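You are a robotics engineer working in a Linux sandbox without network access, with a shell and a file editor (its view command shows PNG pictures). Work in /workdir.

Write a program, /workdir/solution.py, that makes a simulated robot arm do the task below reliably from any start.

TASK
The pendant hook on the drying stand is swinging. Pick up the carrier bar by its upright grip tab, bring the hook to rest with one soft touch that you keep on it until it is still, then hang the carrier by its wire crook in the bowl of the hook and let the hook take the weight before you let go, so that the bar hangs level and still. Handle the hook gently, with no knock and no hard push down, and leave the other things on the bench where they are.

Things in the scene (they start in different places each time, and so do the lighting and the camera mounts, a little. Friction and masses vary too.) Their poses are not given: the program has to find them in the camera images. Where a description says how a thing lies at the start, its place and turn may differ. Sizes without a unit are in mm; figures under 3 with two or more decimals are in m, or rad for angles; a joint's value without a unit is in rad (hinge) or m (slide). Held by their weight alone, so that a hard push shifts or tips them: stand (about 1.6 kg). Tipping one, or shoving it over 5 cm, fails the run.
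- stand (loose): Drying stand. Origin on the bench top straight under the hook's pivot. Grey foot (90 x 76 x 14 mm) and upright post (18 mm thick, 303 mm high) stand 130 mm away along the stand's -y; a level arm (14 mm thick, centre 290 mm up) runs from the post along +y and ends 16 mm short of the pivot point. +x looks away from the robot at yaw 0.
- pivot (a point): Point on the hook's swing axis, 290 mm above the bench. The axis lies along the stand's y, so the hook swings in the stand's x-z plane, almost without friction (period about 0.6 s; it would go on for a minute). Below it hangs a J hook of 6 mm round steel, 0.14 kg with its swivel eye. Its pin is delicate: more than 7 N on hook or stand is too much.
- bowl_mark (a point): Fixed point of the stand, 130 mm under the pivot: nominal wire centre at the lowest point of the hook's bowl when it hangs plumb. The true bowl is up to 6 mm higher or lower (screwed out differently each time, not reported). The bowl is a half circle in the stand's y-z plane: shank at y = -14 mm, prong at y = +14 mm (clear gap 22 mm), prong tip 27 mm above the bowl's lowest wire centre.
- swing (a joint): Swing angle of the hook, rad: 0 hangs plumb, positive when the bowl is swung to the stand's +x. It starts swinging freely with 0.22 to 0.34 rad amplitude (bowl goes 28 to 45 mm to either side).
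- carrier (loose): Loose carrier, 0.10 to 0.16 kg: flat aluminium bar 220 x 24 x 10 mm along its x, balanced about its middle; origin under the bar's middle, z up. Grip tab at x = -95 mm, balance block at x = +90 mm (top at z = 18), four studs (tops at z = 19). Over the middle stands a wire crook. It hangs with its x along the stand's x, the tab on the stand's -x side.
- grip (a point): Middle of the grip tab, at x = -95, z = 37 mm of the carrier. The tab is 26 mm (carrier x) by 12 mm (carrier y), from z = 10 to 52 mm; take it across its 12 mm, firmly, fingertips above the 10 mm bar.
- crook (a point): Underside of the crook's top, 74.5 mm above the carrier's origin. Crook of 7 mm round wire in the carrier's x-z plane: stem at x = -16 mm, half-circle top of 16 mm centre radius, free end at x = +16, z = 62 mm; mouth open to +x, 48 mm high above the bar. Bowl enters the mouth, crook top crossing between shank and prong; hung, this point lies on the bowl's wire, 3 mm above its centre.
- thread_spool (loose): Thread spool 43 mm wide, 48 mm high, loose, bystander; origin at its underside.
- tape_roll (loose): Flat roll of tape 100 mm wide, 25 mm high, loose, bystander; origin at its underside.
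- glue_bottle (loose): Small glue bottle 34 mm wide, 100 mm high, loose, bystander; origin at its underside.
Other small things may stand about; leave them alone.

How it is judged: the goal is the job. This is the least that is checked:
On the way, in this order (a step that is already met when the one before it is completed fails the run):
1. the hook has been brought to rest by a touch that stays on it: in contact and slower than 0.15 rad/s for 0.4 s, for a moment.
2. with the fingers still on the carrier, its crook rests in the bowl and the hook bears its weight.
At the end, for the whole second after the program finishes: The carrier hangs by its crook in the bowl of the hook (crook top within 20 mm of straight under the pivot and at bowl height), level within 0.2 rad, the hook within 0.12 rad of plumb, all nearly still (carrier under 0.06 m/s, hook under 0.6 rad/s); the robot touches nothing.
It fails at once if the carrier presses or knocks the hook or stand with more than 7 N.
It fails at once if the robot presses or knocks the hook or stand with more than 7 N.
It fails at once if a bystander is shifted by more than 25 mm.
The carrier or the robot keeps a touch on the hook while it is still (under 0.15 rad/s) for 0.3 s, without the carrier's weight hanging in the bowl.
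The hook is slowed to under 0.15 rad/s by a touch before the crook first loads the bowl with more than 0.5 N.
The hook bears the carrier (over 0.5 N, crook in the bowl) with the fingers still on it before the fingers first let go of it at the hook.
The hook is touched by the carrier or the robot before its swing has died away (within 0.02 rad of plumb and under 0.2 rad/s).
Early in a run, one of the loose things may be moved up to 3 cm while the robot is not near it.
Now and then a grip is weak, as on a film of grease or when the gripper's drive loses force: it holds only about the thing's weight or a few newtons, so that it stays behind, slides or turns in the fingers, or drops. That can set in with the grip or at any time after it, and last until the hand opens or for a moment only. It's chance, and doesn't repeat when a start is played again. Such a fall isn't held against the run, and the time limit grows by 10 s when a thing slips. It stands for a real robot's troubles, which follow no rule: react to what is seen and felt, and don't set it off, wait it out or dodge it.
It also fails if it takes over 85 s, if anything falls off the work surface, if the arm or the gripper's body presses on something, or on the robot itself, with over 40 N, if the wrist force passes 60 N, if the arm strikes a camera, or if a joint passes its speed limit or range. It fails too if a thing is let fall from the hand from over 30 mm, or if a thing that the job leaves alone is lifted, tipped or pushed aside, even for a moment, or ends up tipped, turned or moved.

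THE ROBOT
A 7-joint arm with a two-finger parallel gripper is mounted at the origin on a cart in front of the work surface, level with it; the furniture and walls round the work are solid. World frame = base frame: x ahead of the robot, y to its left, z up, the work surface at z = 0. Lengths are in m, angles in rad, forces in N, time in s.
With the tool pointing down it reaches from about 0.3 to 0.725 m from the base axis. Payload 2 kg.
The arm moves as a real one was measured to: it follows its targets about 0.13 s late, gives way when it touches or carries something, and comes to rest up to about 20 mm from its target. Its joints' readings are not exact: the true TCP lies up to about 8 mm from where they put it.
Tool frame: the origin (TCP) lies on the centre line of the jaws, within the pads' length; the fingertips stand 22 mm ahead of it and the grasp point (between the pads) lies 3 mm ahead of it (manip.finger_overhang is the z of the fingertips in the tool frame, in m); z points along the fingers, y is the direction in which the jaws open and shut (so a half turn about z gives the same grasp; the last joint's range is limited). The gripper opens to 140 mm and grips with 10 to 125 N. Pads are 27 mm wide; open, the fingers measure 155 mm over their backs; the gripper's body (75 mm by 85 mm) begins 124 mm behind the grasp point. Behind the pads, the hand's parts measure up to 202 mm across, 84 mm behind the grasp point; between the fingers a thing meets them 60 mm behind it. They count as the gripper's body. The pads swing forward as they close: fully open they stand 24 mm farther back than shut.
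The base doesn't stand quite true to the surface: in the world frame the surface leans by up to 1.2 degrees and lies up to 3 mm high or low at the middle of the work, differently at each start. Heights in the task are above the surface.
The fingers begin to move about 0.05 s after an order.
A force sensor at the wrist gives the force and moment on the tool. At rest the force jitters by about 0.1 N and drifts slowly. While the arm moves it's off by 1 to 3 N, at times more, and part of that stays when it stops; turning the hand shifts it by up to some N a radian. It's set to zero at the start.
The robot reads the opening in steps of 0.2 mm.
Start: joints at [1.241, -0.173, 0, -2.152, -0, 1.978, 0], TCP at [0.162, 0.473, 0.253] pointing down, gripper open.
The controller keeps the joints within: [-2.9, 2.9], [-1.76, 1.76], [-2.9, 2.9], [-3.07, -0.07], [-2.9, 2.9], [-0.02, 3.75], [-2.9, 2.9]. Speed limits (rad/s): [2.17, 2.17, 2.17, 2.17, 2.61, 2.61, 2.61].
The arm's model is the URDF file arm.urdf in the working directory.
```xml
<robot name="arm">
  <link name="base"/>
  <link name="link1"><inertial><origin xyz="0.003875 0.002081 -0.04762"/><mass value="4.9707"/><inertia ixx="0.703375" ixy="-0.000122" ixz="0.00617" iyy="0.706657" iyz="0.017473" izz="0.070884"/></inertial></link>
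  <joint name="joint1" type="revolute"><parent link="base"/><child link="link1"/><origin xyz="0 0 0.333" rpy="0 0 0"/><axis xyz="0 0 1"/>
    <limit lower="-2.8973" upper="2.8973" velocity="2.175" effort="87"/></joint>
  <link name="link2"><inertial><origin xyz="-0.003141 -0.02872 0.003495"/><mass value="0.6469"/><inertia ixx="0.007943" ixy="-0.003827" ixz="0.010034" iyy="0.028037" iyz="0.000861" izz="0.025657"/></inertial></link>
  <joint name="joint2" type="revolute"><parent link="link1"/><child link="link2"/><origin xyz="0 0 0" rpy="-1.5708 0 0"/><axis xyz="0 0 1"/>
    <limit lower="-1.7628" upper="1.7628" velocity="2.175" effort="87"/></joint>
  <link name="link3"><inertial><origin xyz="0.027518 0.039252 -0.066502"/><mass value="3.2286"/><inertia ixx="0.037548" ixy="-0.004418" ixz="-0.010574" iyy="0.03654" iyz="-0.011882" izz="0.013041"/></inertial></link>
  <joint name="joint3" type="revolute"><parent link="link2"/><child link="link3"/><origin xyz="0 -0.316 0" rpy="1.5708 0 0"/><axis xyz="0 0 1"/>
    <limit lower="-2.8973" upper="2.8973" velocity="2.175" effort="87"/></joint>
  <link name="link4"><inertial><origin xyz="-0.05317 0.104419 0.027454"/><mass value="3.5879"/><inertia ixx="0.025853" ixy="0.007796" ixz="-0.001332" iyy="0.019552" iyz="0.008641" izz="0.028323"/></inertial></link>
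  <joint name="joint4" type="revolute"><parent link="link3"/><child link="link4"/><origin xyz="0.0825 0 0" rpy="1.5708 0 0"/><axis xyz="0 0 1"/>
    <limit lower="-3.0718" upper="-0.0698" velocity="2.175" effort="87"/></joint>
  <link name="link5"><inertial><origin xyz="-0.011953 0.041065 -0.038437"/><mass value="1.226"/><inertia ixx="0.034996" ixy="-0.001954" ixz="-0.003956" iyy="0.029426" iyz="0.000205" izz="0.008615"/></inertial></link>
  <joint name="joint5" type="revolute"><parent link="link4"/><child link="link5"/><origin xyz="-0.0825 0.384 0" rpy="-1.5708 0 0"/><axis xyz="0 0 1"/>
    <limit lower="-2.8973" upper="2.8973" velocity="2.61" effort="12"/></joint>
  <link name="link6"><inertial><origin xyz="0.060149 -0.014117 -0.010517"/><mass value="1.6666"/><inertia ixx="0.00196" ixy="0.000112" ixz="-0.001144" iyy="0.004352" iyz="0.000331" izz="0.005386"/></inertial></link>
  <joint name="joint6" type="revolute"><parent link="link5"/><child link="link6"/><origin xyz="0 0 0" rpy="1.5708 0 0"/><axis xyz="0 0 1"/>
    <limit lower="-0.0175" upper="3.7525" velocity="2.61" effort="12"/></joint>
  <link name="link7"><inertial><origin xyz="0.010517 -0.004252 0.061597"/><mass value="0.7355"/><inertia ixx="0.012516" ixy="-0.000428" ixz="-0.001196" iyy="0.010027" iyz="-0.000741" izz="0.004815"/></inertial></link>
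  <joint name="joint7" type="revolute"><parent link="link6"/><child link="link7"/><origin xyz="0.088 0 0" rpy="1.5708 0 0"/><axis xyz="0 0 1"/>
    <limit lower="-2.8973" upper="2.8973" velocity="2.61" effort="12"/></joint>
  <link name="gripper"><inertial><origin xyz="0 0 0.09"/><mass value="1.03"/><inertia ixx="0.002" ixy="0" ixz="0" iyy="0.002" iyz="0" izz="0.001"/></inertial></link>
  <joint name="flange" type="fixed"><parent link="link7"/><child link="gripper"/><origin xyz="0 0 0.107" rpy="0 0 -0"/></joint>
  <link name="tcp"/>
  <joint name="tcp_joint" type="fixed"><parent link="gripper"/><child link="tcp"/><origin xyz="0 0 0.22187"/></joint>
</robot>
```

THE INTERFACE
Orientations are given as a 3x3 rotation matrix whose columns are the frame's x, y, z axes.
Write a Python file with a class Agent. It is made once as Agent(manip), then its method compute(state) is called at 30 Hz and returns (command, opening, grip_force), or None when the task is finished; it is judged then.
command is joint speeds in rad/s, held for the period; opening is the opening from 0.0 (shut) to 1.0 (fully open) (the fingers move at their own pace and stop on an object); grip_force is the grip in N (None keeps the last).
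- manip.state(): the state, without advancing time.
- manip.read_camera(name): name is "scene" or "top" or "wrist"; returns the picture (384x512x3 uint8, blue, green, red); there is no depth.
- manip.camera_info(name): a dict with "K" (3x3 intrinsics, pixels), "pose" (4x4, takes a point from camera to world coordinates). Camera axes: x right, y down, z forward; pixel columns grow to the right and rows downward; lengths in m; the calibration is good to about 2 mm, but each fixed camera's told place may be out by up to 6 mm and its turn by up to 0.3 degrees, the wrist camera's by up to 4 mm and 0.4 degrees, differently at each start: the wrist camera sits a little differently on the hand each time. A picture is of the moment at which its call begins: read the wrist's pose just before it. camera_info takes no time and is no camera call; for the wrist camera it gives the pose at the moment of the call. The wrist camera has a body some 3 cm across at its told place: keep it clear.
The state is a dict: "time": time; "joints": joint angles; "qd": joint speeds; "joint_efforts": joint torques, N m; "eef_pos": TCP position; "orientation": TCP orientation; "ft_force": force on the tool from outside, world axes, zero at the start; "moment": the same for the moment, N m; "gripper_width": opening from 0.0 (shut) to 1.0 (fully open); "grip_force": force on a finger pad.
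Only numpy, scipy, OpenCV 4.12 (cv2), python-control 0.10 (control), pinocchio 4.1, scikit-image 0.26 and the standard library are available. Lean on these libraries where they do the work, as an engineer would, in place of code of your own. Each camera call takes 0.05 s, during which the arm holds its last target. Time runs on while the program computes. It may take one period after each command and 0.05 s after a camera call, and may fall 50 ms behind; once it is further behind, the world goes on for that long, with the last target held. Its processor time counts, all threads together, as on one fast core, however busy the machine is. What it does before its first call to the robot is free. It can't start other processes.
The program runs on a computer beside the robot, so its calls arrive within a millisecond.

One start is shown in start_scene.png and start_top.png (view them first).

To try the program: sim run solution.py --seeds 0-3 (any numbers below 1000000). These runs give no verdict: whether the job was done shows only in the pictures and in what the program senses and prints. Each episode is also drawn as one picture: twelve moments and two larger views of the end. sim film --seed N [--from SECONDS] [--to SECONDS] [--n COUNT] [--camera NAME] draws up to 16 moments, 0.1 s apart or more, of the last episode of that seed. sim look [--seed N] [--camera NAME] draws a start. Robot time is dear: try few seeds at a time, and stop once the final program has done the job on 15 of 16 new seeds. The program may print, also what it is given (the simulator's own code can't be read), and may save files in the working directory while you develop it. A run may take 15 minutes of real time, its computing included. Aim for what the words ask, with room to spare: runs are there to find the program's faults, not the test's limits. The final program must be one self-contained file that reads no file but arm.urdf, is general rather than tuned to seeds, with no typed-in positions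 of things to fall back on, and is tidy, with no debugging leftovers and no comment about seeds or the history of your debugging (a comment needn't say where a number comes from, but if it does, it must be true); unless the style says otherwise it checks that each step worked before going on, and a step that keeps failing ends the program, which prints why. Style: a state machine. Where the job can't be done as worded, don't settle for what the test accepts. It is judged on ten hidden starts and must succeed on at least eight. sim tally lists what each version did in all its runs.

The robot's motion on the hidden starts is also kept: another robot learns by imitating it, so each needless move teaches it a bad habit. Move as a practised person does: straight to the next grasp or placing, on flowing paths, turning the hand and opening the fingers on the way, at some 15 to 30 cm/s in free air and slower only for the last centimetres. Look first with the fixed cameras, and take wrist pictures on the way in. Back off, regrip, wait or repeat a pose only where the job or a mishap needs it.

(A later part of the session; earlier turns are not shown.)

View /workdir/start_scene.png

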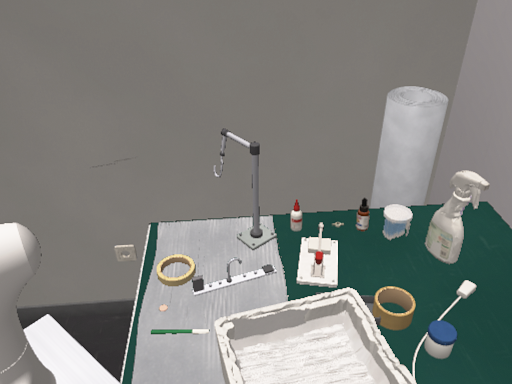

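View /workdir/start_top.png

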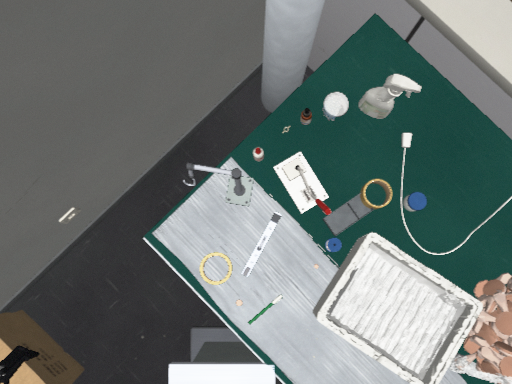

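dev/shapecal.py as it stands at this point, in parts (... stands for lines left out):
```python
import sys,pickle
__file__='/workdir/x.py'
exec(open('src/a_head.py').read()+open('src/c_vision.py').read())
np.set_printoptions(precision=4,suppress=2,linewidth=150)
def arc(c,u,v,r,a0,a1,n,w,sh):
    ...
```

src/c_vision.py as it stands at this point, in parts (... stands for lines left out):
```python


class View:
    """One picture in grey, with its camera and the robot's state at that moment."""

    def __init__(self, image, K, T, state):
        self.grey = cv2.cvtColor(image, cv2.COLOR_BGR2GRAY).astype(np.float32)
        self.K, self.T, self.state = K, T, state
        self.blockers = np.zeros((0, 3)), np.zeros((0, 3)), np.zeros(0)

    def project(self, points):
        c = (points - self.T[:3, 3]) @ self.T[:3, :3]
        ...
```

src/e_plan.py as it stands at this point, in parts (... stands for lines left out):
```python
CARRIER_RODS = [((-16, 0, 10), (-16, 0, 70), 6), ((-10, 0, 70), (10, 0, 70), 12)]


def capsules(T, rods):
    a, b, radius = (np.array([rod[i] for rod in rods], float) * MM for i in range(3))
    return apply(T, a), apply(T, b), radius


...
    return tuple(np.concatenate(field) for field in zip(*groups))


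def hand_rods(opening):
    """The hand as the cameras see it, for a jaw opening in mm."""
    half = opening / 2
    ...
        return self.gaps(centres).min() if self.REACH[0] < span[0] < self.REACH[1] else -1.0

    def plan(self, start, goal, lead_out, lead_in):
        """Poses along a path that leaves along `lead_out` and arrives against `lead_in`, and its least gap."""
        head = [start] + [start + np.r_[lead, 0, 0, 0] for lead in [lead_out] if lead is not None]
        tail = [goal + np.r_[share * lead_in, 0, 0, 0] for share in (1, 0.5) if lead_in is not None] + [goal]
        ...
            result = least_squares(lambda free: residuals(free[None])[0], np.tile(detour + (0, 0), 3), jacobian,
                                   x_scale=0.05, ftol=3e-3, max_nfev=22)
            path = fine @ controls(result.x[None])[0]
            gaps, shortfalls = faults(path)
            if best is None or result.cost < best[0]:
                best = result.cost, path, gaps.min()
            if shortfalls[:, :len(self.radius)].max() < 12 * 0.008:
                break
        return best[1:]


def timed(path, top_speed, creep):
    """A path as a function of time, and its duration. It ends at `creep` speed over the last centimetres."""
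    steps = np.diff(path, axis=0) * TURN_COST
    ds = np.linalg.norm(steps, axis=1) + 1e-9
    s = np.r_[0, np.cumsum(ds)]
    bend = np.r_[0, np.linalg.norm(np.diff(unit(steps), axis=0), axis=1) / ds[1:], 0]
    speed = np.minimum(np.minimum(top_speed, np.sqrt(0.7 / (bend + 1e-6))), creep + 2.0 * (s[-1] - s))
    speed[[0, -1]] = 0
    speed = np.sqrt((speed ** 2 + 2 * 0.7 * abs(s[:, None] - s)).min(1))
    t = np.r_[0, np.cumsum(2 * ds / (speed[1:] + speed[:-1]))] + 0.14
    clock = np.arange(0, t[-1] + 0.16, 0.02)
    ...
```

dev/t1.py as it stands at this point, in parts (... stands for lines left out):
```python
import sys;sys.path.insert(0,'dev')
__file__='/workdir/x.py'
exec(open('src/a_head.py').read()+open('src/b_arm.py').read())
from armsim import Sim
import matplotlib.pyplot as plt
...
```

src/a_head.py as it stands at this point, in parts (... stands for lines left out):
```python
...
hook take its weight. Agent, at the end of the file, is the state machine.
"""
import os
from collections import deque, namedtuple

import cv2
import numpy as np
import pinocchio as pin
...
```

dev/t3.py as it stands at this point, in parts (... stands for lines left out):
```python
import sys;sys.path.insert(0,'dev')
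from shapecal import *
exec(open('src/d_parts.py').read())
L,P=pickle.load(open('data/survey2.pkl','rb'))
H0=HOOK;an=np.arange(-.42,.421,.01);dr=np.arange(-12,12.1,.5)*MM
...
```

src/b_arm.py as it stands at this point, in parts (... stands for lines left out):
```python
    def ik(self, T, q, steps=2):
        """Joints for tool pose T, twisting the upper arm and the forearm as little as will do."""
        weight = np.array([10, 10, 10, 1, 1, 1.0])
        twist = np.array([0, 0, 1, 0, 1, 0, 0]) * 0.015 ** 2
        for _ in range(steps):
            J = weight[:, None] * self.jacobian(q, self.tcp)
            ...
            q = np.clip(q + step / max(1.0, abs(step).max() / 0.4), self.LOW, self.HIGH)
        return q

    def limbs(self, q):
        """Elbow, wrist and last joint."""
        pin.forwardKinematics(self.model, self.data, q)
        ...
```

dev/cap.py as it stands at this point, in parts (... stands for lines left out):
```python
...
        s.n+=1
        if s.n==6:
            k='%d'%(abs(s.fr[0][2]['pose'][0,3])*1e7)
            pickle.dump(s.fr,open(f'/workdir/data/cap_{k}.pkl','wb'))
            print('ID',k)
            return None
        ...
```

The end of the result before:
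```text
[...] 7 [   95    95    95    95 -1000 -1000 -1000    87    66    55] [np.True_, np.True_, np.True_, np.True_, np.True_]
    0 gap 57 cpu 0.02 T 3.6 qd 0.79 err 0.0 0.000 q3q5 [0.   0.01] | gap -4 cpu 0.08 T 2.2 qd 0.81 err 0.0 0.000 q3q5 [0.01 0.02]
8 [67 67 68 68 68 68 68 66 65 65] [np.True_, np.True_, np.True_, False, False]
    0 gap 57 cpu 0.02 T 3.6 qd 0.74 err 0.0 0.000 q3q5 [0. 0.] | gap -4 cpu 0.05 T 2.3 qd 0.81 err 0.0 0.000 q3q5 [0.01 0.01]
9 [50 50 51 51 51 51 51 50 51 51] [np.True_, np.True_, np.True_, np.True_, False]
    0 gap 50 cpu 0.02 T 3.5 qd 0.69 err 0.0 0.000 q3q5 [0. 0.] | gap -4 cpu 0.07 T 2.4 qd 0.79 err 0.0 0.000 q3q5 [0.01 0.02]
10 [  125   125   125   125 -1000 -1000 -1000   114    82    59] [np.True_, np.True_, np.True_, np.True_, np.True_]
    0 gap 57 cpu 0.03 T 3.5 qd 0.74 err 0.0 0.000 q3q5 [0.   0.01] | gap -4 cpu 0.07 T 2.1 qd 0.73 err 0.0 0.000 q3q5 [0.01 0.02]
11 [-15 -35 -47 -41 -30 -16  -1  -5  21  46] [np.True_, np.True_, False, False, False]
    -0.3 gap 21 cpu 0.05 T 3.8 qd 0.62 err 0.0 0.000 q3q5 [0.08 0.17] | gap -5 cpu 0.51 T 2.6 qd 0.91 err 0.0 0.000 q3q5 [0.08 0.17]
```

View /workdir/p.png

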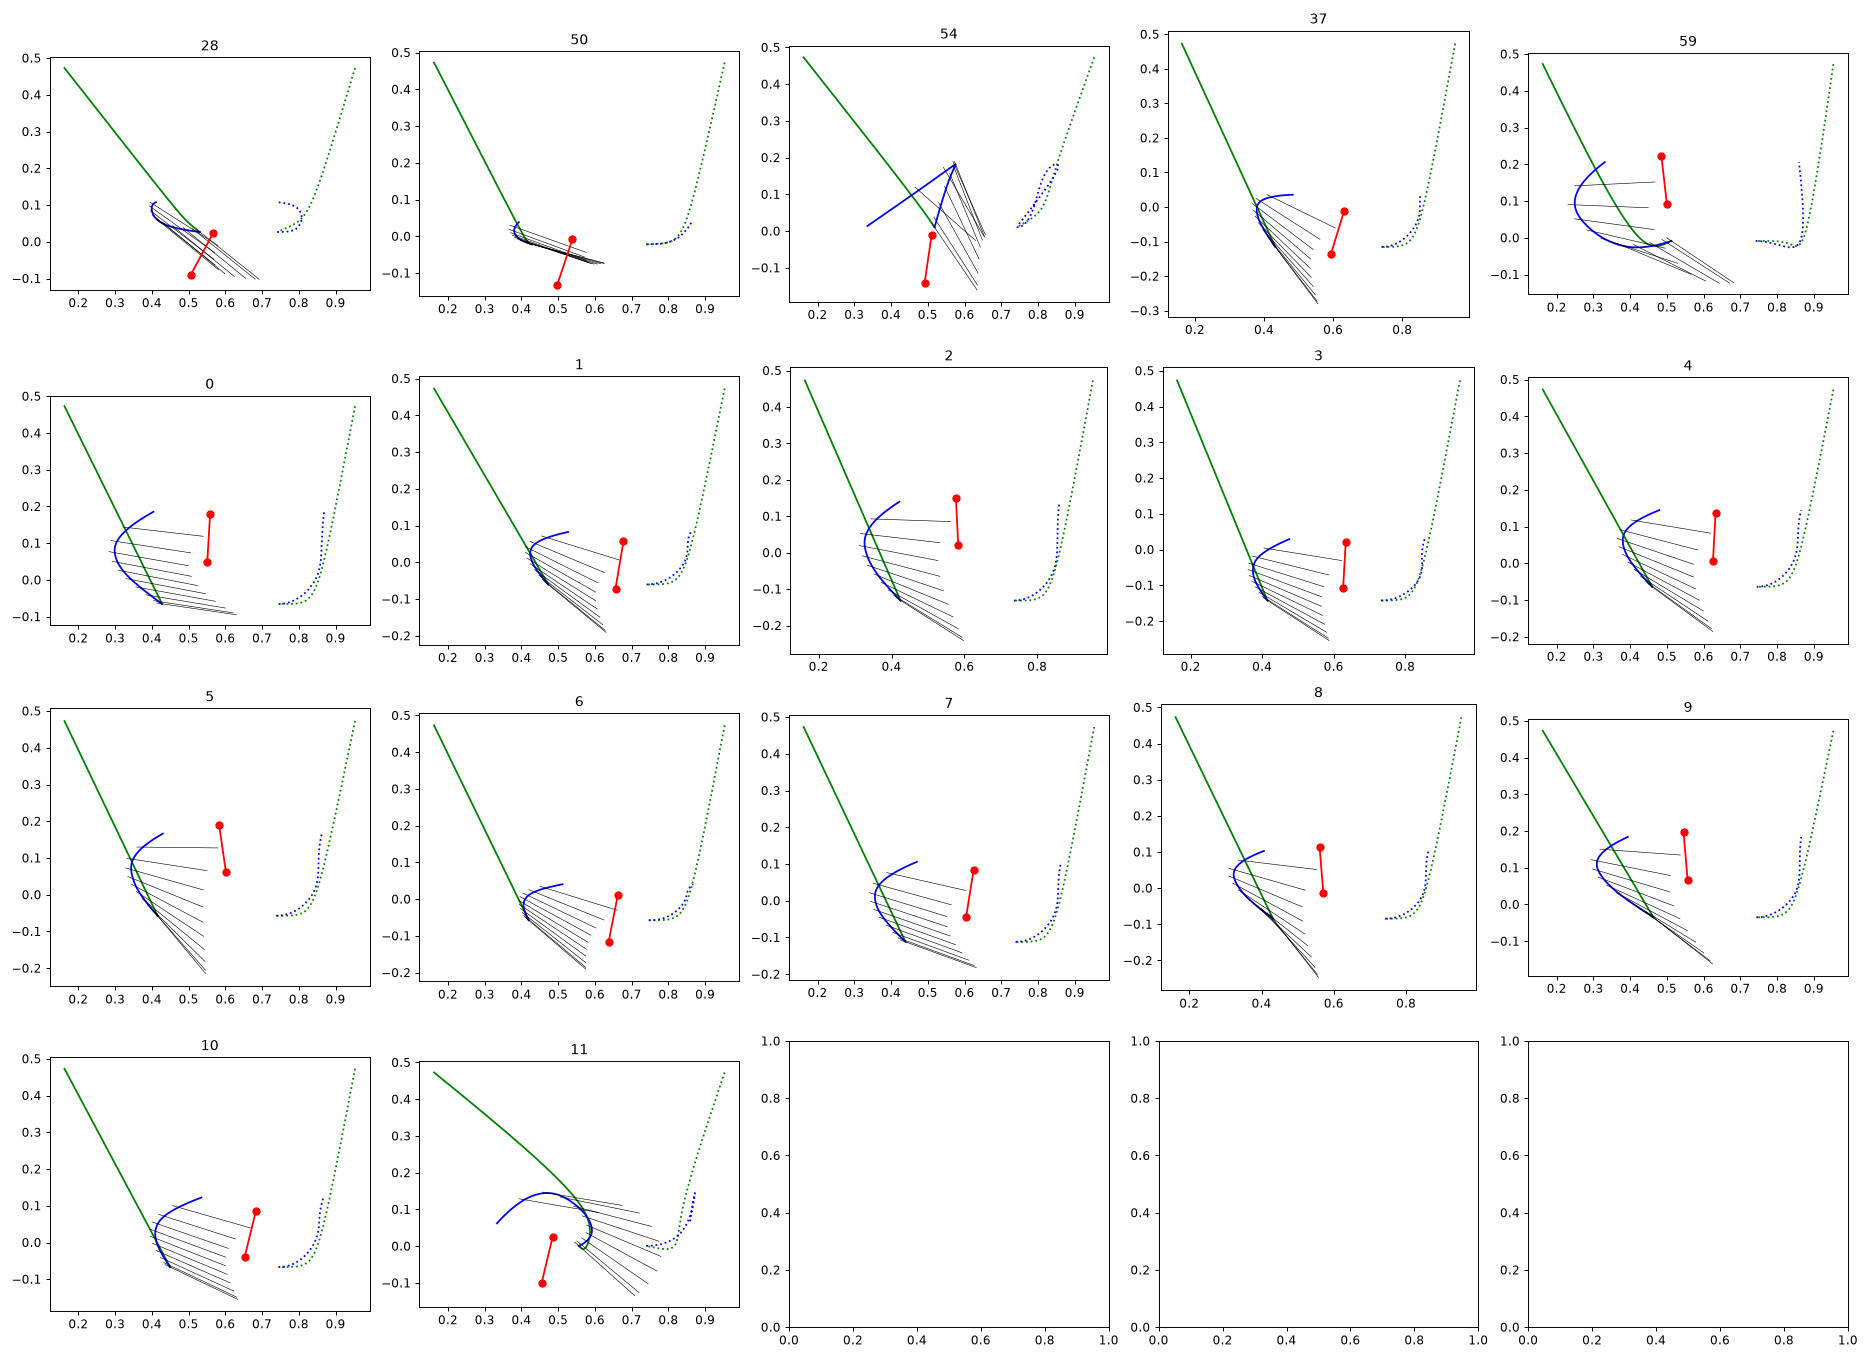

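```bash
cd /workdir; python3 - <<'E'
s=open('src/c_vision.py').read()
s=s.replace('''    """One picture in grey, with its camera and the robot's state at that moment."""

    def __init__(self, image, K, T, state):
        self.grey = cv2.cvtColor(image, cv2.COLOR_BGR2GRAY).astype(np.float32)
        self.K, self.T, self.state = K, T, state
        self.blockers = np.zeros((0, 3)), np.zeros((0, 3)), np.zeros(0)
''','''    """One picture with its camera, its time, the hand's pose then and the capsules that may hide things."""

    def __init__(self, image, K, T, time, hand, blockers):
        self.image, self.grey = image, cv2.cvtColor(image, cv2.COLOR_BGR2GRAY).astype(np.float32)
        self.K, self.T, self.time, self.hand, self.blockers = K, T, time, hand, blockers

    def behind(self, more):
        """The same view with more capsules in the way."""
        view = copy(self)
        view.blockers = join(self.blockers, more)
        return view

    def from_hand(self):
        """The same view in the hand's frame, where a held thing stands still."""
        view, back = copy(self), inv(self.hand)
        view.T = back @ self.T
        view.blockers = apply(back, self.blockers[0]), apply(back, self.blockers[1]), self.blockers[2]
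        return view
''')
open('src/c_vision.py','w').write(s)
s=open('src/e_plan.py').read()
a=s.index('def capsules');b=s.index('def hand_rods');blk=s[a:b];s=s[:a]+s[b:]
s=s.replace('''def timed(path, top_speed, creep):
    """A path as a function of time, and its duration. It ends at `creep` speed over the last centimetres."""''','''def timed(path, joints, top_speed, creep):
    """A path as a function of time, and its duration. It slows to `creep` over the last centimetres."""''')
s=s.replace("    speed[[0, -1]] = 0\n","    speed[1:] = np.minimum(speed[1:], 1.1 * ds / (abs(np.diff(joints, axis=0)).max(1) + 1e-9))\n    speed[[0, -1]] = 0\n")
s=s.replace('''            gaps, shortfalls = faults(path)
            if best is None or result.cost < best[0]:
                best = result.cost, path, gaps.min()
            if shortfalls[:, :len(self.radius)].max() < 12 * 0.008:
                break''','''            gaps, shortfalls = faults(path)
            if best is None or result.cost < best[0]:
                best = result.cost, path, (gaps > np.minimum(0.012, end_gaps.min(0) - 0.004)).all()
            if best[2] and shortfalls[:, :len(self.radius)].max() < 12 * 0.012:
                break''').replace("arrives against `lead_in`, and its least gap.","arrives against `lead_in`; and if it is clear.")
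open('src/e_plan.py','w').write(s)
h=open('src/a_head.py').read()
h=h.replace("from collections import deque, namedtuple\n","from collections import deque, namedtuple\nfrom copy import copy\n")
h=h.rstrip()+"\n\n\n"+blk.rstrip().replace('def capsules(T, rods):\n','def capsules(T, rods):\n    """Rods (end, end, radius) in mm in frame T, as arrays of ends and radii."""\n')+"\n\n"
open('src/a_head.py','w').write(h)
s=open('src/d_parts.py').read()
s=s.rstrip()+'''


class Hook:
    """What the scene camera has shown of the hook: its length and its angle over time."""
    ANGLES, DROPS = np.linspace(-0.4, 0.4, 41), np.linspace(-9, 9, 13) * MM

    def __init__(self):
        self.evidence = np.zeros(len(self.DROPS))
        self.drop = 0.0
        self.track = []

    @property
    def length(self):
        return HOOK_LENGTH + self.drop

    def observe(self, view, stand, learn_length):
        if not view.sees(apply(stand, np.array([(x, -9, 230) for x in (-20, 0, 20)]) * MM)).all():
            return
        if learn_length:
            self.evidence += hook_scores(view, stand, self.ANGLES, self.DROPS).max(0)
            self.drop = peak(self.DROPS, self.evidence)
        scores = hook_scores(view, stand, self.ANGLES, np.array([self.drop]))[:, 0]
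        self.track.append((view.time, peak(self.ANGLES, scores)))

    def since(self, t):
        return np.array([sample for sample in self.track if sample[0] >= t]).reshape(-1, 2).T

    def swing(self, start):
        """Amplitude, rate and a time of the -x turning point, fitted to the track; None if that is unsure."""
        t, angle = self.since(start)
        if len(t) < 7:
            return None
        fits = []
        for rate in np.arange(9.0, 12.5, 0.04):
            A = np.c_[np.cos(rate * (t - t[-1])), np.sin(rate * (t - t[-1]))]
            x = np.linalg.solve(A.T @ A + 1e-6 * np.eye(2), A.T @ angle)
            fits.append((np.std(A @ x - angle), rate, *x))
        misfit, rate, c, s = min(fits)
        return (np.hypot(c, s), rate, t[-1] + np.arctan2(-s, -c) / rate) if misfit < 0.03 else None


def bare_bench(view, carrier, hidden_by):
    """A test of which points lie on bench that looks like the bench round the carrier's tab."""
    lab = cv2.cvtColor(cv2.GaussianBlur(view.image, (3, 3), 0), cv2.COLOR_BGR2LAB).astype(np.float32)
    axis = np.arange(-0.4, 0.4, 4 * MM)
    grid = apply(carrier, TAB * [1, 1, 0]) + np.stack(np.meshgrid(axis, axis, 0.0, indexing="ij"), -1)[:, :, 0]
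    flat = cv2.remap(lab, view.project(grid).astype(np.float32), None, cv2.INTER_LINEAR)
    change = flat - np.median(flat[85:115, 85:115].reshape(-1, 3), axis=0)
    odd = (abs(change[..., 0]) > 45) | (np.linalg.norm(change[..., 1:], axis=-1) > 9)
    odd[odd] = view.behind(hidden_by).sees(grid[odd])
    room = ndimage.distance_transform_edt(~odd) * 4 * MM
    return lambda points: ndimage.map_coordinates(room, (points - grid[0, 0])[:, :2].T / (4 * MM), order=0)

'''
s=s.replace('"""A test of which points lie on bench that looks like the bench round the carrier\'s tab."""','"""A function giving how far points are from anything that looks unlike the bench round the carrier\'s tab."""')
open('src/d_parts.py','w').write(s)
E
cat > src/f_agent.py <<'E'

# ---------------------------------------------------------------- the state machine

class Failure(Exception):
    """The job cannot go on."""


class Slip(Exception):
    """The carrier has moved in the fingers or left them."""


class Agent:
    """States are generators: each yields once per control period and returns the next state.

    survey -> reach -> grip -> carry -> aim -> catch -> hold -> seat -> weigh -> release -> check
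    A slip leads to recover, and from there on with the job, to set_down or back to survey.
    """
    GRIP_FORCE = 70.0
    OPEN, NARROW = 62, 38  # jaw openings, mm
    FOUND = 0.42  # share of a shape's edges that a true fit finds
    THREAD_Z = 39 * MM  # height of the bowl in the crook's mouth while threading
    THREAD_Y = 1.0 * MM  # the prong flares outward, so the gap's middle lies on its side
    AIM_X = -66 * MM  # carrier's place on the stand's x with the crook just outside the swing
    LEVER = -TAB[0]  # from the grip to the crook
    TRIES = 5

    def __init__(self, manip):
        self.manip, self.arm, self.hook = manip, Arm(), Hook()
        self.state = self.motion = None
        self.cameras = {}
        self.stand = self.carrier = self.overview = None
        self.held = self.first_held = self.rest_place = None  # held: the carrier in the hand's frame
        self.lean, self.opening, self.pause = 0.0, 140, 0.0
        self.swinging_since, self.stilled = 0.0, False
        self.moments = deque(maxlen=30)
        self.visits = {}
        self.machine = self.run()

    def compute(self, state):
        self.state, self.pause = state, 0.0
        if self.motion is None:
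            self.motion = Motion(self.hand)
        try:
            next(self.machine)
        except StopIteration:
            return None
        self.state = self.manip.state()
        self.motion.forget(self.now)
        return self.arm.command(self.state, self.motion.tool, self.pause), self.opening / 140, self.GRIP_FORCE

    def run(self):
        step = self.survey
        try:
            while step is not None:
                self.enter(step.__name__)
                try:
                    step = yield from step()
                except Slip as slip:
                    print(f"{self.now:5.1f} s  slip: {slip}")
                    step = self.recover
        except Failure as failure:
            print(f"{self.now:5.1f} s  giving up: {failure}")
            self.motion.halt(self.now, 0.25)
            for _ in range(10):
                yield

    def enter(self, name):
        print(f"{self.now:5.1f} s  {name}")
        self.visits[name] = self.visits.get(name, 0) + 1
        if self.visits[name] > self.TRIES:
            raise Failure(f"'{name}' was tried {self.TRIES} times without the job getting done")

    # ------------------------------------------------------------ senses

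    @property
    def now(self):
        return self.state["time"]

    @property
    def hand(self):
        T = pose(self.state["eef_pos"])
        T[:3, :3] = self.state["orientation"]
        return T @ UPRIGHT

    @property
    def width(self):
        return self.state["gripper_width"] * 140

    def refresh(self):
        """The time after some computing."""
        self.state = self.manip.state()
        return self.now

    def tick(self):
        """Let one period pass, minding the grip."""
        yield
        self.moments.append((self.now, self.state["moment"] @ self.hand[:3, 1]))
        if self.held is not None:
            if self.width < 4:
                raise Slip("the fingers are empty")
            if self.state["grip_force"] < 0.4 * self.GRIP_FORCE:
                raise Slip("the grip has lost its force")

    def until(self, t):
        while self.now < t:
            yield from self.tick()

    def look(self, *names):
        """One view per camera, with a control period before each so that the arm moves on evenly."""
        views = []
        for name in names:
            self.pause = 0.05
            yield from self.tick()
            info = self.manip.camera_info(name)
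            time, hand = self.refresh(), self.hand
            blockers = capsules(hand, hand_rods(self.width))
            if name != "wrist":
                elbow, wrist, last = self.arm.limbs(self.state["joints"])
                blockers = join(blockers, (np.array([elbow, wrist]), np.array([wrist, last]), np.array([0.08, 0.06])))
            T = self.cameras.get(name, info["pose"])
            views.append(View(self.manip.read_camera(name), info["K"], T, time, hand, blockers))
            self.refresh()
        return views

    def past_stand(self, views):
        return [view.behind(capsules(self.stand, STAND_RODS[:2])) for view in views]

    def locate(self, shape, marks, views, near=None, slide=3):
        """Pose of a thing that stands on the bench: close to `near`, else anywhere in reach. None if unseen."""
        spread = [0.01, 0.01, 0.006, 0.008, 0.008, 0.1]
        if near is None:
            floor = 0.0 if self.stand is None else self.stand[2, 3]
            guesses = search(marks, views, (0.25, -0.45), (0.8, 0.4), np.arange(-np.pi, np.pi, 0.07), 5, floor)
        else:
            T, quality = fit(shape, near, views, spread, slide)
            if quality > self.FOUND + 0.12:
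                return T
            guesses = search(marks, views, near[:2, 3] - 0.06, near[:2, 3] + 0.06,
                             yaw_of(near) + np.linspace(-0.35, 0.35, 11), 2, near[2, 3]) + [T]
        best, best_quality = None, self.FOUND
        for guess in guesses:
            T, quality = fit(shape, guess, views, spread, slide)
            if quality > best_quality:
                best, best_quality = T, quality
            if quality > self.FOUND + 0.2:
                break
        return best

    def find_stand(self, views):
        """Find the stand, and trim the fixed cameras' aim so that both agree on it."""
        guesses = search(STAND_MARKS, views, (0.25, -0.45), (0.8, 0.4), np.arange(-np.pi, np.pi, 0.07), 5)
        spread, fits = [0.01, 0.01, 0.004, 0.01, 0.01, 0.1], []
        for guess in guesses:
            trimmed = [copy(view) for view in views]
            fits.append((*fit(STAND, guess, trimmed, spread, 5, True), trimmed))
        T, _, trimmed = max(fits, key=lambda each: each[1])
        T, quality = fit(STAND, T, trimmed, spread, 0, True)
        if quality > self.FOUND:
            self.stand = T
            for name, view, better in zip(("scene", "top"), views, trimmed):
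                self.cameras[name] = view.T = better.T

    def follow_stand(self, views):
        """Take the stand's new pose if it has been moved; says whether it has."""
        T = self.locate(STAND, STAND_MARKS, views, self.stand, slide=2)
        probes = np.array([(0, 0, 160), (0, -130, 160)]) * MM
        if T is None or np.linalg.norm(apply(T, probes) - apply(self.stand, probes), axis=1).max() < 3 * MM:
            return False
        self.stand, self.swinging_since = fit(STAND, T, views, [0.01, 0.01, 0.004, 0.008, 0.008, 0.1])[0], self.now
        return True

    def fit_held(self, views, guess, slide):
        """The carrier in the hand's frame. The flat pads leave it little roll or yaw."""
        x = to_vector(guess)
        return fit(CARRIER, pose(x[:3], pitch=x[4]), [view.from_hand() for view in self.past_stand(views)],
                   [0.005, 0.005, 0.005, 0.003, 0.05, 0.015], slide)

    def watch(self, free_hook=True):
        """Look at the hook and at the held carrier, which must be where it was in the fingers."""
        views = yield from self.look("scene", "top")
        self.hook.observe(views[0], self.stand, free_hook)
        held, quality = self.fit_held(views, self.held, 3)
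        turned = to_vector(held)[4] - to_vector(self.first_held)[4]
        if quality < self.FOUND - 0.1 or abs(turned) > 0.06:
            raise Slip("the carrier is not where it was in the fingers")
        self.held = nudge(self.held, 0.7 * offset(self.held, held))
        return views

    # ------------------------------------------------------------ moves

    def at_hook(self, x, bowl_z, y=0.0):
        """Hand pose that puts the carrier at x, y of the stand, with the plumb bowl `bowl_z` over its origin."""
        return self.stand @ pose((x, y, PIVOT_Z - self.hook.length - bowl_z)) @ inv(self.held)

    def aim_pose(self):
        return self.at_hook(self.AIM_X, self.THREAD_Z, self.THREAD_Y)

    def planner(self, held=None, more=()):
        return Planner(join(capsules(self.stand, STAND_RODS), *more), self.stand[2, 3], held)

    def room_at_hook(self, held):
        """How far past plumb the stem can hold the bowl before the hand comes too near the stand."""
        planner = self.planner()
        poses = [self.stand @ pose((x, 0, PIVOT_Z - self.hook.length - self.THREAD_Z)) @ inv(held)
                 for x in (self.AIM_X, *(STEM_GAP + np.arange(0, 33, 2) * MM))]
        clear = np.cumprod([planner.clearance(H) > 6 * MM for H in poses])
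        return (clear.sum() - 2) * 2 * MM

    def travel(self, goal, planner, lead_out, lead_in, top_speed, creep):
        start, end = self.motion.goal, to_vector(goal)
        end[3] = wrap(end[3] - np.arctan2(end[1], end[0])) + np.arctan2(end[1], end[0])
        path, clear = planner.plan(start, end, lead_out, lead_in)
        joints = [self.arm.q_ref]
        for x in path:
            joints.append(self.arm.ik(to_pose(x) @ UPRIGHT, joints[-1], 1))
        if not clear or not self.arm.reaches(goal @ UPRIGHT, joints[-1]):
            raise Failure("found no way for the arm that is in reach and clear of the stand")
        curve, span = timed(path, np.array(joints[1:]), top_speed, creep)
        self.motion.add(max(self.refresh(), self.motion.end - 0.25), span, lambda t: curve(t) - start)

    def steer(self, goal, longest=0.8):
        """Blend a new end pose into the motion under way."""
        far = np.linalg.norm((to_vector(goal) - self.motion.goal)[:3])
        span = max(min(self.motion.end - self.refresh(), longest), 0.3 + 12 * far)
        self.motion.go(goal, self.now + DT, span)

    def stop(self):
        self.motion.halt(self.refresh(), 0.3)
        while self.now < self.motion.end:
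            yield

    def let_go(self, opening):
        self.held, self.arm.load, self.opening = None, 0.0, opening
        deadline = self.now + 1.5
        while self.width < min(opening - 3, 28):
            if self.now > deadline:
                raise Failure("the fingers do not open")
            yield from self.tick()

    def choose_lean(self):
        """The least lean of the hand that clears the stand, if possible one that also suits the hook."""
        planner = self.planner()
        leans = (0, 0.15, -0.15, 0.3, -0.3, 0.45, -0.45, 0.6, -0.6, 0.75, 0.9)
        gaps = {lean: planner.clearance(grasp_on(self.carrier, lean)) for lean in leans}
        free = [lean for lean in leans if gaps[lean] > 22 * MM] or [max(leans, key=gaps.get)]
        if gaps[free[0]] < 10 * MM:
            raise Failure("the tab is out of reach or too close to the stand")
        return next((lean for lean in free if self.suits_hook(inv(grasp_on(np.eye(4), lean)))), free[0])

    def suits_hook(self, held):
        return abs(to_vector(held)[4]) < 0.62 and self.room_at_hook(held) >= 10 * MM

    def regrip_place(self):
        """The nearest bare place on the bench at which the hand can set the carrier down and take it upright."""
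        first_view, first_stand, first_carrier = self.overview
        room = bare_bench(first_view, first_carrier,
                          join(capsules(first_stand, [(a, b, r + 6) for a, b, r in STAND_RODS[:2] + STAND_RODS[4:]]),
                               capsules(first_carrier, [((-105, 0, 10), (105, 0, 10), 22)] + CARRIER_RODS)))
        outline = np.array([(x, 0, 0) for x in range(-100, 101, 20)] + [(-95, -22, 0), (-95, 22, 0)]) * MM
        loaded, empty = self.planner(self.held), self.planner()
        steps = np.arange(-0.2, 0.21, 0.025)
        options = [(x, y, turn) for x in steps for y in steps for turn in (0, -0.3, 0.3, -0.6, 0.6)]
        for x, y, turn in sorted(options, key=lambda o: np.linalg.norm(np.multiply(o, (1, 1, 0.15)))):
            place = self.carrier @ pose(TAB + (x, y, 0), turn) @ pose(-TAB)
            if (room(apply(place, outline)).min() > 24 * MM and empty.clearance(grasp_on(place, 0)) > 32 * MM
                    and loaded.clearance(place @ inv(self.held)) > 18 * MM):
                return place
        raise Failure("there is no free place to set the carrier down and take it upright")

    # ------------------------------------------------------------ states

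    def survey(self):
        """Find the stand and the carrier with the fixed cameras."""
        views = yield from self.look("scene", "top")
        if self.stand is None:
            self.find_stand(views)
            if self.stand is None:
                print("the stand is not in sight")
                return self.survey
        else:
            self.follow_stand(views)
        self.hook.observe(views[0], self.stand, True)
        views = self.past_stand(views)
        near = None if self.carrier is None else self.locate(CARRIER_RESTING, CARRIER_MARKS, views, self.carrier)
        self.carrier = self.locate(CARRIER_RESTING, CARRIER_MARKS, views) if near is None else near
        if self.carrier is None:
            print("no upright carrier is in sight on the bench")
            return self.survey
        self.overview = self.overview or (views[1], self.stand, self.carrier)
        return self.reach

    def reach(self):
        """Bring the open fingers round the tab, correcting from pictures taken on the way."""
        self.lean = self.choose_lean()
        goal = grasp_on(self.carrier, self.lean)
        far = np.linalg.norm(goal[:3, 3] - self.hand[:3, 3])
        self.travel(goal, self.planner(more=[capsules(self.carrier, CARRIER_RODS)]), None,
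                    min(0.1, 0.6 * far) * goal[:3, 2], 0.3, 0.05)
        self.opening, carrier, sighted = self.OPEN, self.carrier, False
        for distance, camera in ((0.4, "fixed"), (0.24, "fixed"), (0.115, "wrist"), (0.065, "wrist")):
            if camera == "fixed" and far < distance:
                continue
            while np.linalg.norm(self.motion.goal[:3] - self.motion.at(self.now + DT)[:3]) > distance:
                yield from self.tick()
            if camera == "fixed":
                views = yield from self.look("scene", "top")
                moved = self.follow_stand(views)
                seen = self.locate(CARRIER_RESTING, CARRIER_MARKS, self.past_stand(views), carrier)
                if seen is not None and abs(apply(seen, TAB) - apply(carrier, TAB)).max() > 6 * MM:
                    self.carrier = carrier = seen
                    moved = True
                    self.steer(grasp_on(carrier, self.lean), 1.0)
                if moved and not self.way_is_clear():
                    yield from self.stop()
                    return self.reach
            else:
                views = yield from self.look("wrist")
                seen = self.locate(CARRIER_RESTING, CARRIER_MARKS, self.past_stand(views), carrier, 5 if sighted else 14)
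                if seen is not None:
                    carrier, sighted = seen, True
                    self.steer(grasp_on(carrier, self.lean), 0.5)
        if not sighted:
            print("the wrist camera does not see the carrier")
            yield from self.stop()
            return self.withdraw
        self.opening, free = self.NARROW, self.state["ft_force"]
        while self.now < self.motion.end - 0.08:
            yield from self.tick()
            if np.linalg.norm(self.state["ft_force"] - free) > 12:
                print("the fingers met something on the way down")
                self.motion = Motion(self.hand)
                return self.withdraw
        self.carrier = carrier
        return self.grip

    def way_is_clear(self):
        planner = self.planner()
        ahead = np.array([self.motion.at(t) for t in np.linspace(self.now, self.motion.end, 25)])
        return planner.gaps(planner.body(ahead)[0]).min() > 18 * MM

    def withdraw(self):
        """Lift the open hand off the carrier, to look again."""
        self.opening = self.OPEN
        self.motion.go(to_pose(self.motion.goal) @ pose(0.09 * EZ), self.now, 0.8)
        yield from self.until(self.motion.end - 0.1)
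        return self.survey

    def grip(self):
        """Close on the tab, and shift the fixed cameras' frame so that it agrees with the arm's."""
        self.opening, deadline = 0, self.now + 1.0
        while self.state["grip_force"] < 0.8 * self.GRIP_FORCE and self.now < deadline:
            yield from self.tick()
        if not 6 < self.width < 16 or self.state["grip_force"] < 0.5 * self.GRIP_FORCE:
            print(f"no firm grip on the tab: {self.width:.0f} mm, {self.state['grip_force']:.0f} N")
            yield from self.let_go(self.OPEN)
            return self.withdraw
        views = yield from self.look("scene", "top")
        self.follow_stand(views)
        expected = self.hand @ inv(grasp_on(np.eye(4), self.lean))
        seen, quality = fit(CARRIER_RESTING, expected, self.past_stand(views), [0.01, 0.01, 0.01, 0.005, 0.01, 0.02], 7)
        if quality > self.FOUND:
            shift = pose(apply(expected, TAB) - apply(seen, TAB))
            self.cameras = {name: shift @ T for name, T in self.cameras.items()}
            self.stand, expected = shift @ self.stand, shift @ seen
        self.carrier = self.rest_place = expected
        self.held = self.first_held = inv(self.hand) @ expected
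        self.arm.load = 1.3
        if self.suits_hook(self.held):
            return self.carry
        self.rest_place = self.regrip_place()
        return self.set_down

    def carry(self):
        """Take the carrier round the post to just outside the swing."""
        lift = 0.04 * EZ if self.hand[2, 3] < 0.08 else None
        self.travel(self.aim_pose(), self.planner(self.held), lift, None, 0.27, 0.08)
        next_look = self.now + 0.45
        while self.now < self.motion.end - 0.25:
            yield from self.until(next_look)
            next_look = self.now + 0.2
            yield from self.watch()
            self.steer(self.aim_pose(), 0.6)
        return self.aim

    def aim(self):
        """Line the crook up with the gap of the hook and learn the swing."""
        deadline = self.now + 5
        while self.now < deadline:
            views = yield from self.watch()
            self.follow_stand(views)
            miss = abs(offset(self.aim_pose() @ self.held, self.hand @ self.held))
            if (miss < (0.004, 0.002, 0.003, 0.03, 0.03, 0.03)).all() and self.swing() is not None:
                return self.catch
            self.steer(self.aim_pose())
        raise Failure("could not line the crook up with the hook and read its swing")

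    def swing(self):
        return self.hook.swing(max(self.swinging_since, self.now - 2.5))

    def catch(self):
        """Follow the bowl as it swings away, so that it meets the stem just after it has turned."""
        angle, rate, turned = self.swing()
        reach = self.hook.length * np.sin(angle)
        self.deflection = max(min(0.75 * reach, self.room_at_hook(self.held)), 10 * MM)
        start, travel = self.AIM_X - STEM_GAP, self.deflection + STEM_GAP - self.AIM_X
        span = np.clip(travel / (0.45 * reach * rate), 0.72, 1.3)
        t = np.linspace(-0.3, np.pi / rate, 120)
        leads = np.arange(span, 0, -0.005)
        gaps = (-reach * np.cos(rate * t) - start - travel * ease((t + leads[:, None]) / span))[:, t < 0.2].min(1)
        lead = leads[np.argmax(gaps > 7 * MM)]
        begin = turned - lead
        begin += np.ceil((self.refresh() + 0.06 - begin) * rate / (2 * np.pi)) * 2 * np.pi / rate
        self.motion.go(self.aim_pose(), self.now, max(begin - self.now, 0.3))
        self.motion.go(self.at_hook(self.deflection + STEM_GAP, self.THREAD_Z, self.THREAD_Y), begin, span)
        yield from self.until(self.motion.end)
        self.swinging_since = self.now
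        return self.hold

    def hold(self):
        """Keep the stem on the bowl until the camera shows the hook still, and held off plumb."""
        start = self.now
        while self.now < start + 3:
            yield from self.watch(free_hook=False)
            t, angle = self.hook.since(max(start, self.now - 0.85))
            if len(t) >= 4 and np.ptp(t) > 0.6 and np.ptp(angle) < 0.035:
                if abs(angle.mean() * self.hook.length - self.deflection) < 7 * MM:
                    self.stilled = True
                    return self.seat
                break
        print("the hook is not resting on the stem")
        return self.back_off

    def back_off(self):
        """Draw the crook straight out of the hook."""
        self.motion.go(self.aim_pose(), self.now, 1.2)
        yield from self.until(self.motion.end)
        self.swinging_since = self.now
        return self.aim

    def seat(self):
        """Ease the hook back to plumb on the stem while lowering, then centre the crook just over the bowl."""
        self.motion.go(self.at_hook(STEM_GAP, 57 * MM), self.now, 1.0)
        self.motion.go(self.at_hook(0, CROOK_Z - 8 * MM), self.now + 0.75, 0.75)
        yield from self.until(self.motion.end - 0.2)
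        yield from self.watch(free_hook=False)
        self.steer(self.at_hook(0, CROOK_Z - 8 * MM))
        return self.weigh

    def weigh(self):
        """Sink slowly until the moment at the wrist shows that the hook bears the carrier."""
        free = np.mean([m for t, m in self.moments if t > self.now - 0.25])
        down = -np.r_[self.stand[:3, 2], 0, 0, 0]
        self.motion.add(self.now, 2.5, lambda t: down * 0.006 * (t - 0.08 * (1 - np.exp(-t / 0.08))))
        while (free - self.moments[-1][1]) / self.LEVER < 0.7:
            if self.now > self.motion.end:
                print("the crook did not meet the bowl")
                self.motion.go(self.at_hook(0, self.THREAD_Z, self.THREAD_Y), self.now, 0.8)
                yield from self.until(self.motion.end)
                return self.back_off
            yield from self.tick()
        self.motion = Motion(self.hand)
        yield from self.until(self.now + 0.6)
        return self.release

    def release(self):
        """Open, and take the hand back and up."""
        yield from self.let_go(self.OPEN)
        self.motion.go(pose(self.stand[:3, :3] @ [-0.06, 0, 0.035]) @ self.hand, self.now, 0.8)
        yield from self.until(self.motion.end - 0.3)
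        return self.check

    def check(self):
        """See that the carrier hangs level and still."""
        hung = self.stand @ pose((0, 0, PIVOT_Z - self.hook.length - CROOK_Z + 3 * MM))
        probes = np.array([(-100, 0, 5), (0, 0, 5), (100, 0, 5), (0, 0, 75)]) * MM
        track, T, deadline = [], hung, self.now + 12
        while self.now < deadline:
            views = self.past_stand((yield from self.look("scene", "top")))
            T, quality = fit(CARRIER, T, views, [0.006, 0.006, 0.004, 0.03, 0.08, 0.15], 3)
            if quality < self.FOUND - 0.1:
                print("the carrier is not on the hook")
                return self.survey
            track = track[-3:] + [apply(T, probes)]
            speed = np.linalg.norm(np.diff(track, axis=0), axis=2).max(initial=0) / (2 * (DT + 0.05))
            tilt = np.arccos(min(T[:3, 2] @ hung[:3, 2], 1))
            if len(track) == 4 and speed < 0.025 and tilt < 0.1 and self.now > self.motion.end:
                print(f"{self.now:5.1f} s  done: the carrier hangs {tilt:.2f} rad off level, moving {speed:.3f} m/s")
                return None
        raise Failure("the carrier hangs, but not level and still")

    def set_down(self):
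        """Put the carrier on the bench and open, to grip it afresh."""
        lift = 0.03 * EZ if self.hand[2, 3] < 0.08 else None
        self.travel(self.rest_place @ pose(-2 * MM * EZ) @ inv(self.held), self.planner(self.held), lift,
                    0.04 * EZ, 0.22, 0.015)
        yield from self.until(self.motion.end)
        self.carrier = self.rest_place
        yield from self.let_go(self.OPEN)
        return self.withdraw

    def recover(self):
        yield from self.stop()
        self.held = None
        for _ in range(5):
            yield from self.look("scene", "top", "wrist")
        raise Failure("slip")
E
python3 - <<'E'
s=open('/workdir/src/b_arm.py').read()
s=s.replace('''    def limbs(''','''    def reaches(self, T, q):
        pin.framesForwardKinematics(self.model, self.data, self.ik(T, q, 5))
        miss = abs(offset(T, self.data.oMf[self.tcp].homogeneous))
        return miss[:3].max() < 0.003 and miss[3:].max() < 0.03

    def limbs(''').replace("twist = np.array([0, 0, 1, 0, 1, 0, 0])","twist = np.array([0, 0, 0.5, 0, 2, 0, 0])")
open('/workdir/src/b_arm.py','w').write(s)
E
cat > dev/logtail.py <<'E'


import pickle as _pk, time as _tm
_Base=Agent; _fit=fit; _FITS=[]
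def fit(shape,T,views,spread,slide=0,free_cameras=False):
    r=_fit(shape,T,views,spread,slide,free_cameras)
    n=[k for k,v in globals().items() if v is shape][0]
    _FITS.append((views[0].time,n,T,r[0],r[1],[(v.time,v.T,v.blockers) for v in views])); return r
class Agent(_Base):
    def __init__(s,m):
        s.L=[];s.V=[];s.S=[];super().__init__(m)
    def enter(s,n):
        s.S.append((s.now,n));super().enter(n)
    def look(s,*names):
        v=yield from super().look(*names)
        for n,x in zip(names,v): s.V.append((n,x.image,x.K,x.T,x.time,x.hand,x.blockers))
        return v
    def dump(s):
        k='%d'%(abs(s.manip.camera_info('scene')['pose'][0,3])*1e7);print('ID',k)
        _pk.dump(dict(L=s.L,V=s.V,S=s.S,F=_FITS,track=s.hook.track,drop=s.hook.drop,stand=s.stand),open(f'/workdir/data/cap_{k}.pkl','wb'))
    def compute(s,st):
        c=_tm.process_time()
        try: r=super().compute(st)
        except Exception:
            import traceback;print(traceback.format_exc());r=None
        s.L.append(dict(st,ref=s.motion.at(st['time']),cpu=_tm.process_time()-c,cmd=None if r is None else r[0],held=s.held,stand=s.stand,drop=s.hook.drop))
        if r is None or st['time']>80: s.dump(); return None
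        return r
E
cat > dev/go.sh <<'E'
#!/bin/bash
cd /workdir; cat src/[a-f]_*.py > solution.py; cat solution.py dev/logtail.py $2 > trial.py
sim run trial.py --seeds $1 > log.txt
awk '/^seed [0-9]+:/{s=$2; sub(":","",s)} / ID /{print "mv data/cap_"$2".pkl data/r"s".pkl"}' log.txt | sh
python3 - <<'P'
import re
o=''
for l in open('/workdir/log.txt'):
    m=re.match(r'\s+([\d.]+) s  (\w+)$',l)
    if m:o+=f' {m[2]}@{m[1]}'
    elif ' ID ' not in l and 'printed' not in l:o+='\n'+l.rstrip().replace('(forces smoothed over 0.04 s; joint_speed as a share of its limit)','')
print(o)
P
E
chmod +x dev/go.sh; dev/go.sh 1
```

```text

seed 1: stopped at 80.08 s: the program stopped with an error, or used up its computing time (80.08 s, 0.48 s of it while the program computed)
  peaks : {'wrist_N': 17.09, 'joint_speed': 0.36}
    Traceback (most recent call last):
      File "/workdir/trial.py", line 1301, in compute
        if r is None or st['time']>80: s.dump(); return None
                                       ~~~~~~^^
      File "/workdir/trial.py", line 1294, in dump
        _pk.dump(dict(L=s.L,V=s.V,S=s.S,F=_FITS,track=s.hook.track,drop=s.hook.drop,stand=s.stand),open(f'/workdir/data/cap_{k}.pkl','wb'))
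        ~~~~~~~~^^^^^^^^^^^^^^^^^^^^^^^^^^^^^^^^^^^^^^^^^^^^^^^^^^^^^^^^^^^^^^^^^^^^^^^^^^^^^^^^^^^^^^^^^^^^^^^^^^^^^^^^^^^^^^^^^^^^^^^^^^^
    OSError: [Errno 27] File too large survey@0.0 reach@0.2 grip@4.1
    no firm grip on the tab: 17 mm, 67 N withdraw@4.4 survey@5.1 reach@5.3
    the fingers met something on the way down withdraw@6.2 survey@6.9 reach@7.1 grip@8.2
    no firm grip on the tab: 19 mm, 72 N withdraw@8.5 survey@9.2 reach@9.3 grip@10.6 carry@10.9
seed 1 drawn, picture: /workdir/pics/film_20_1.png
1 run
```

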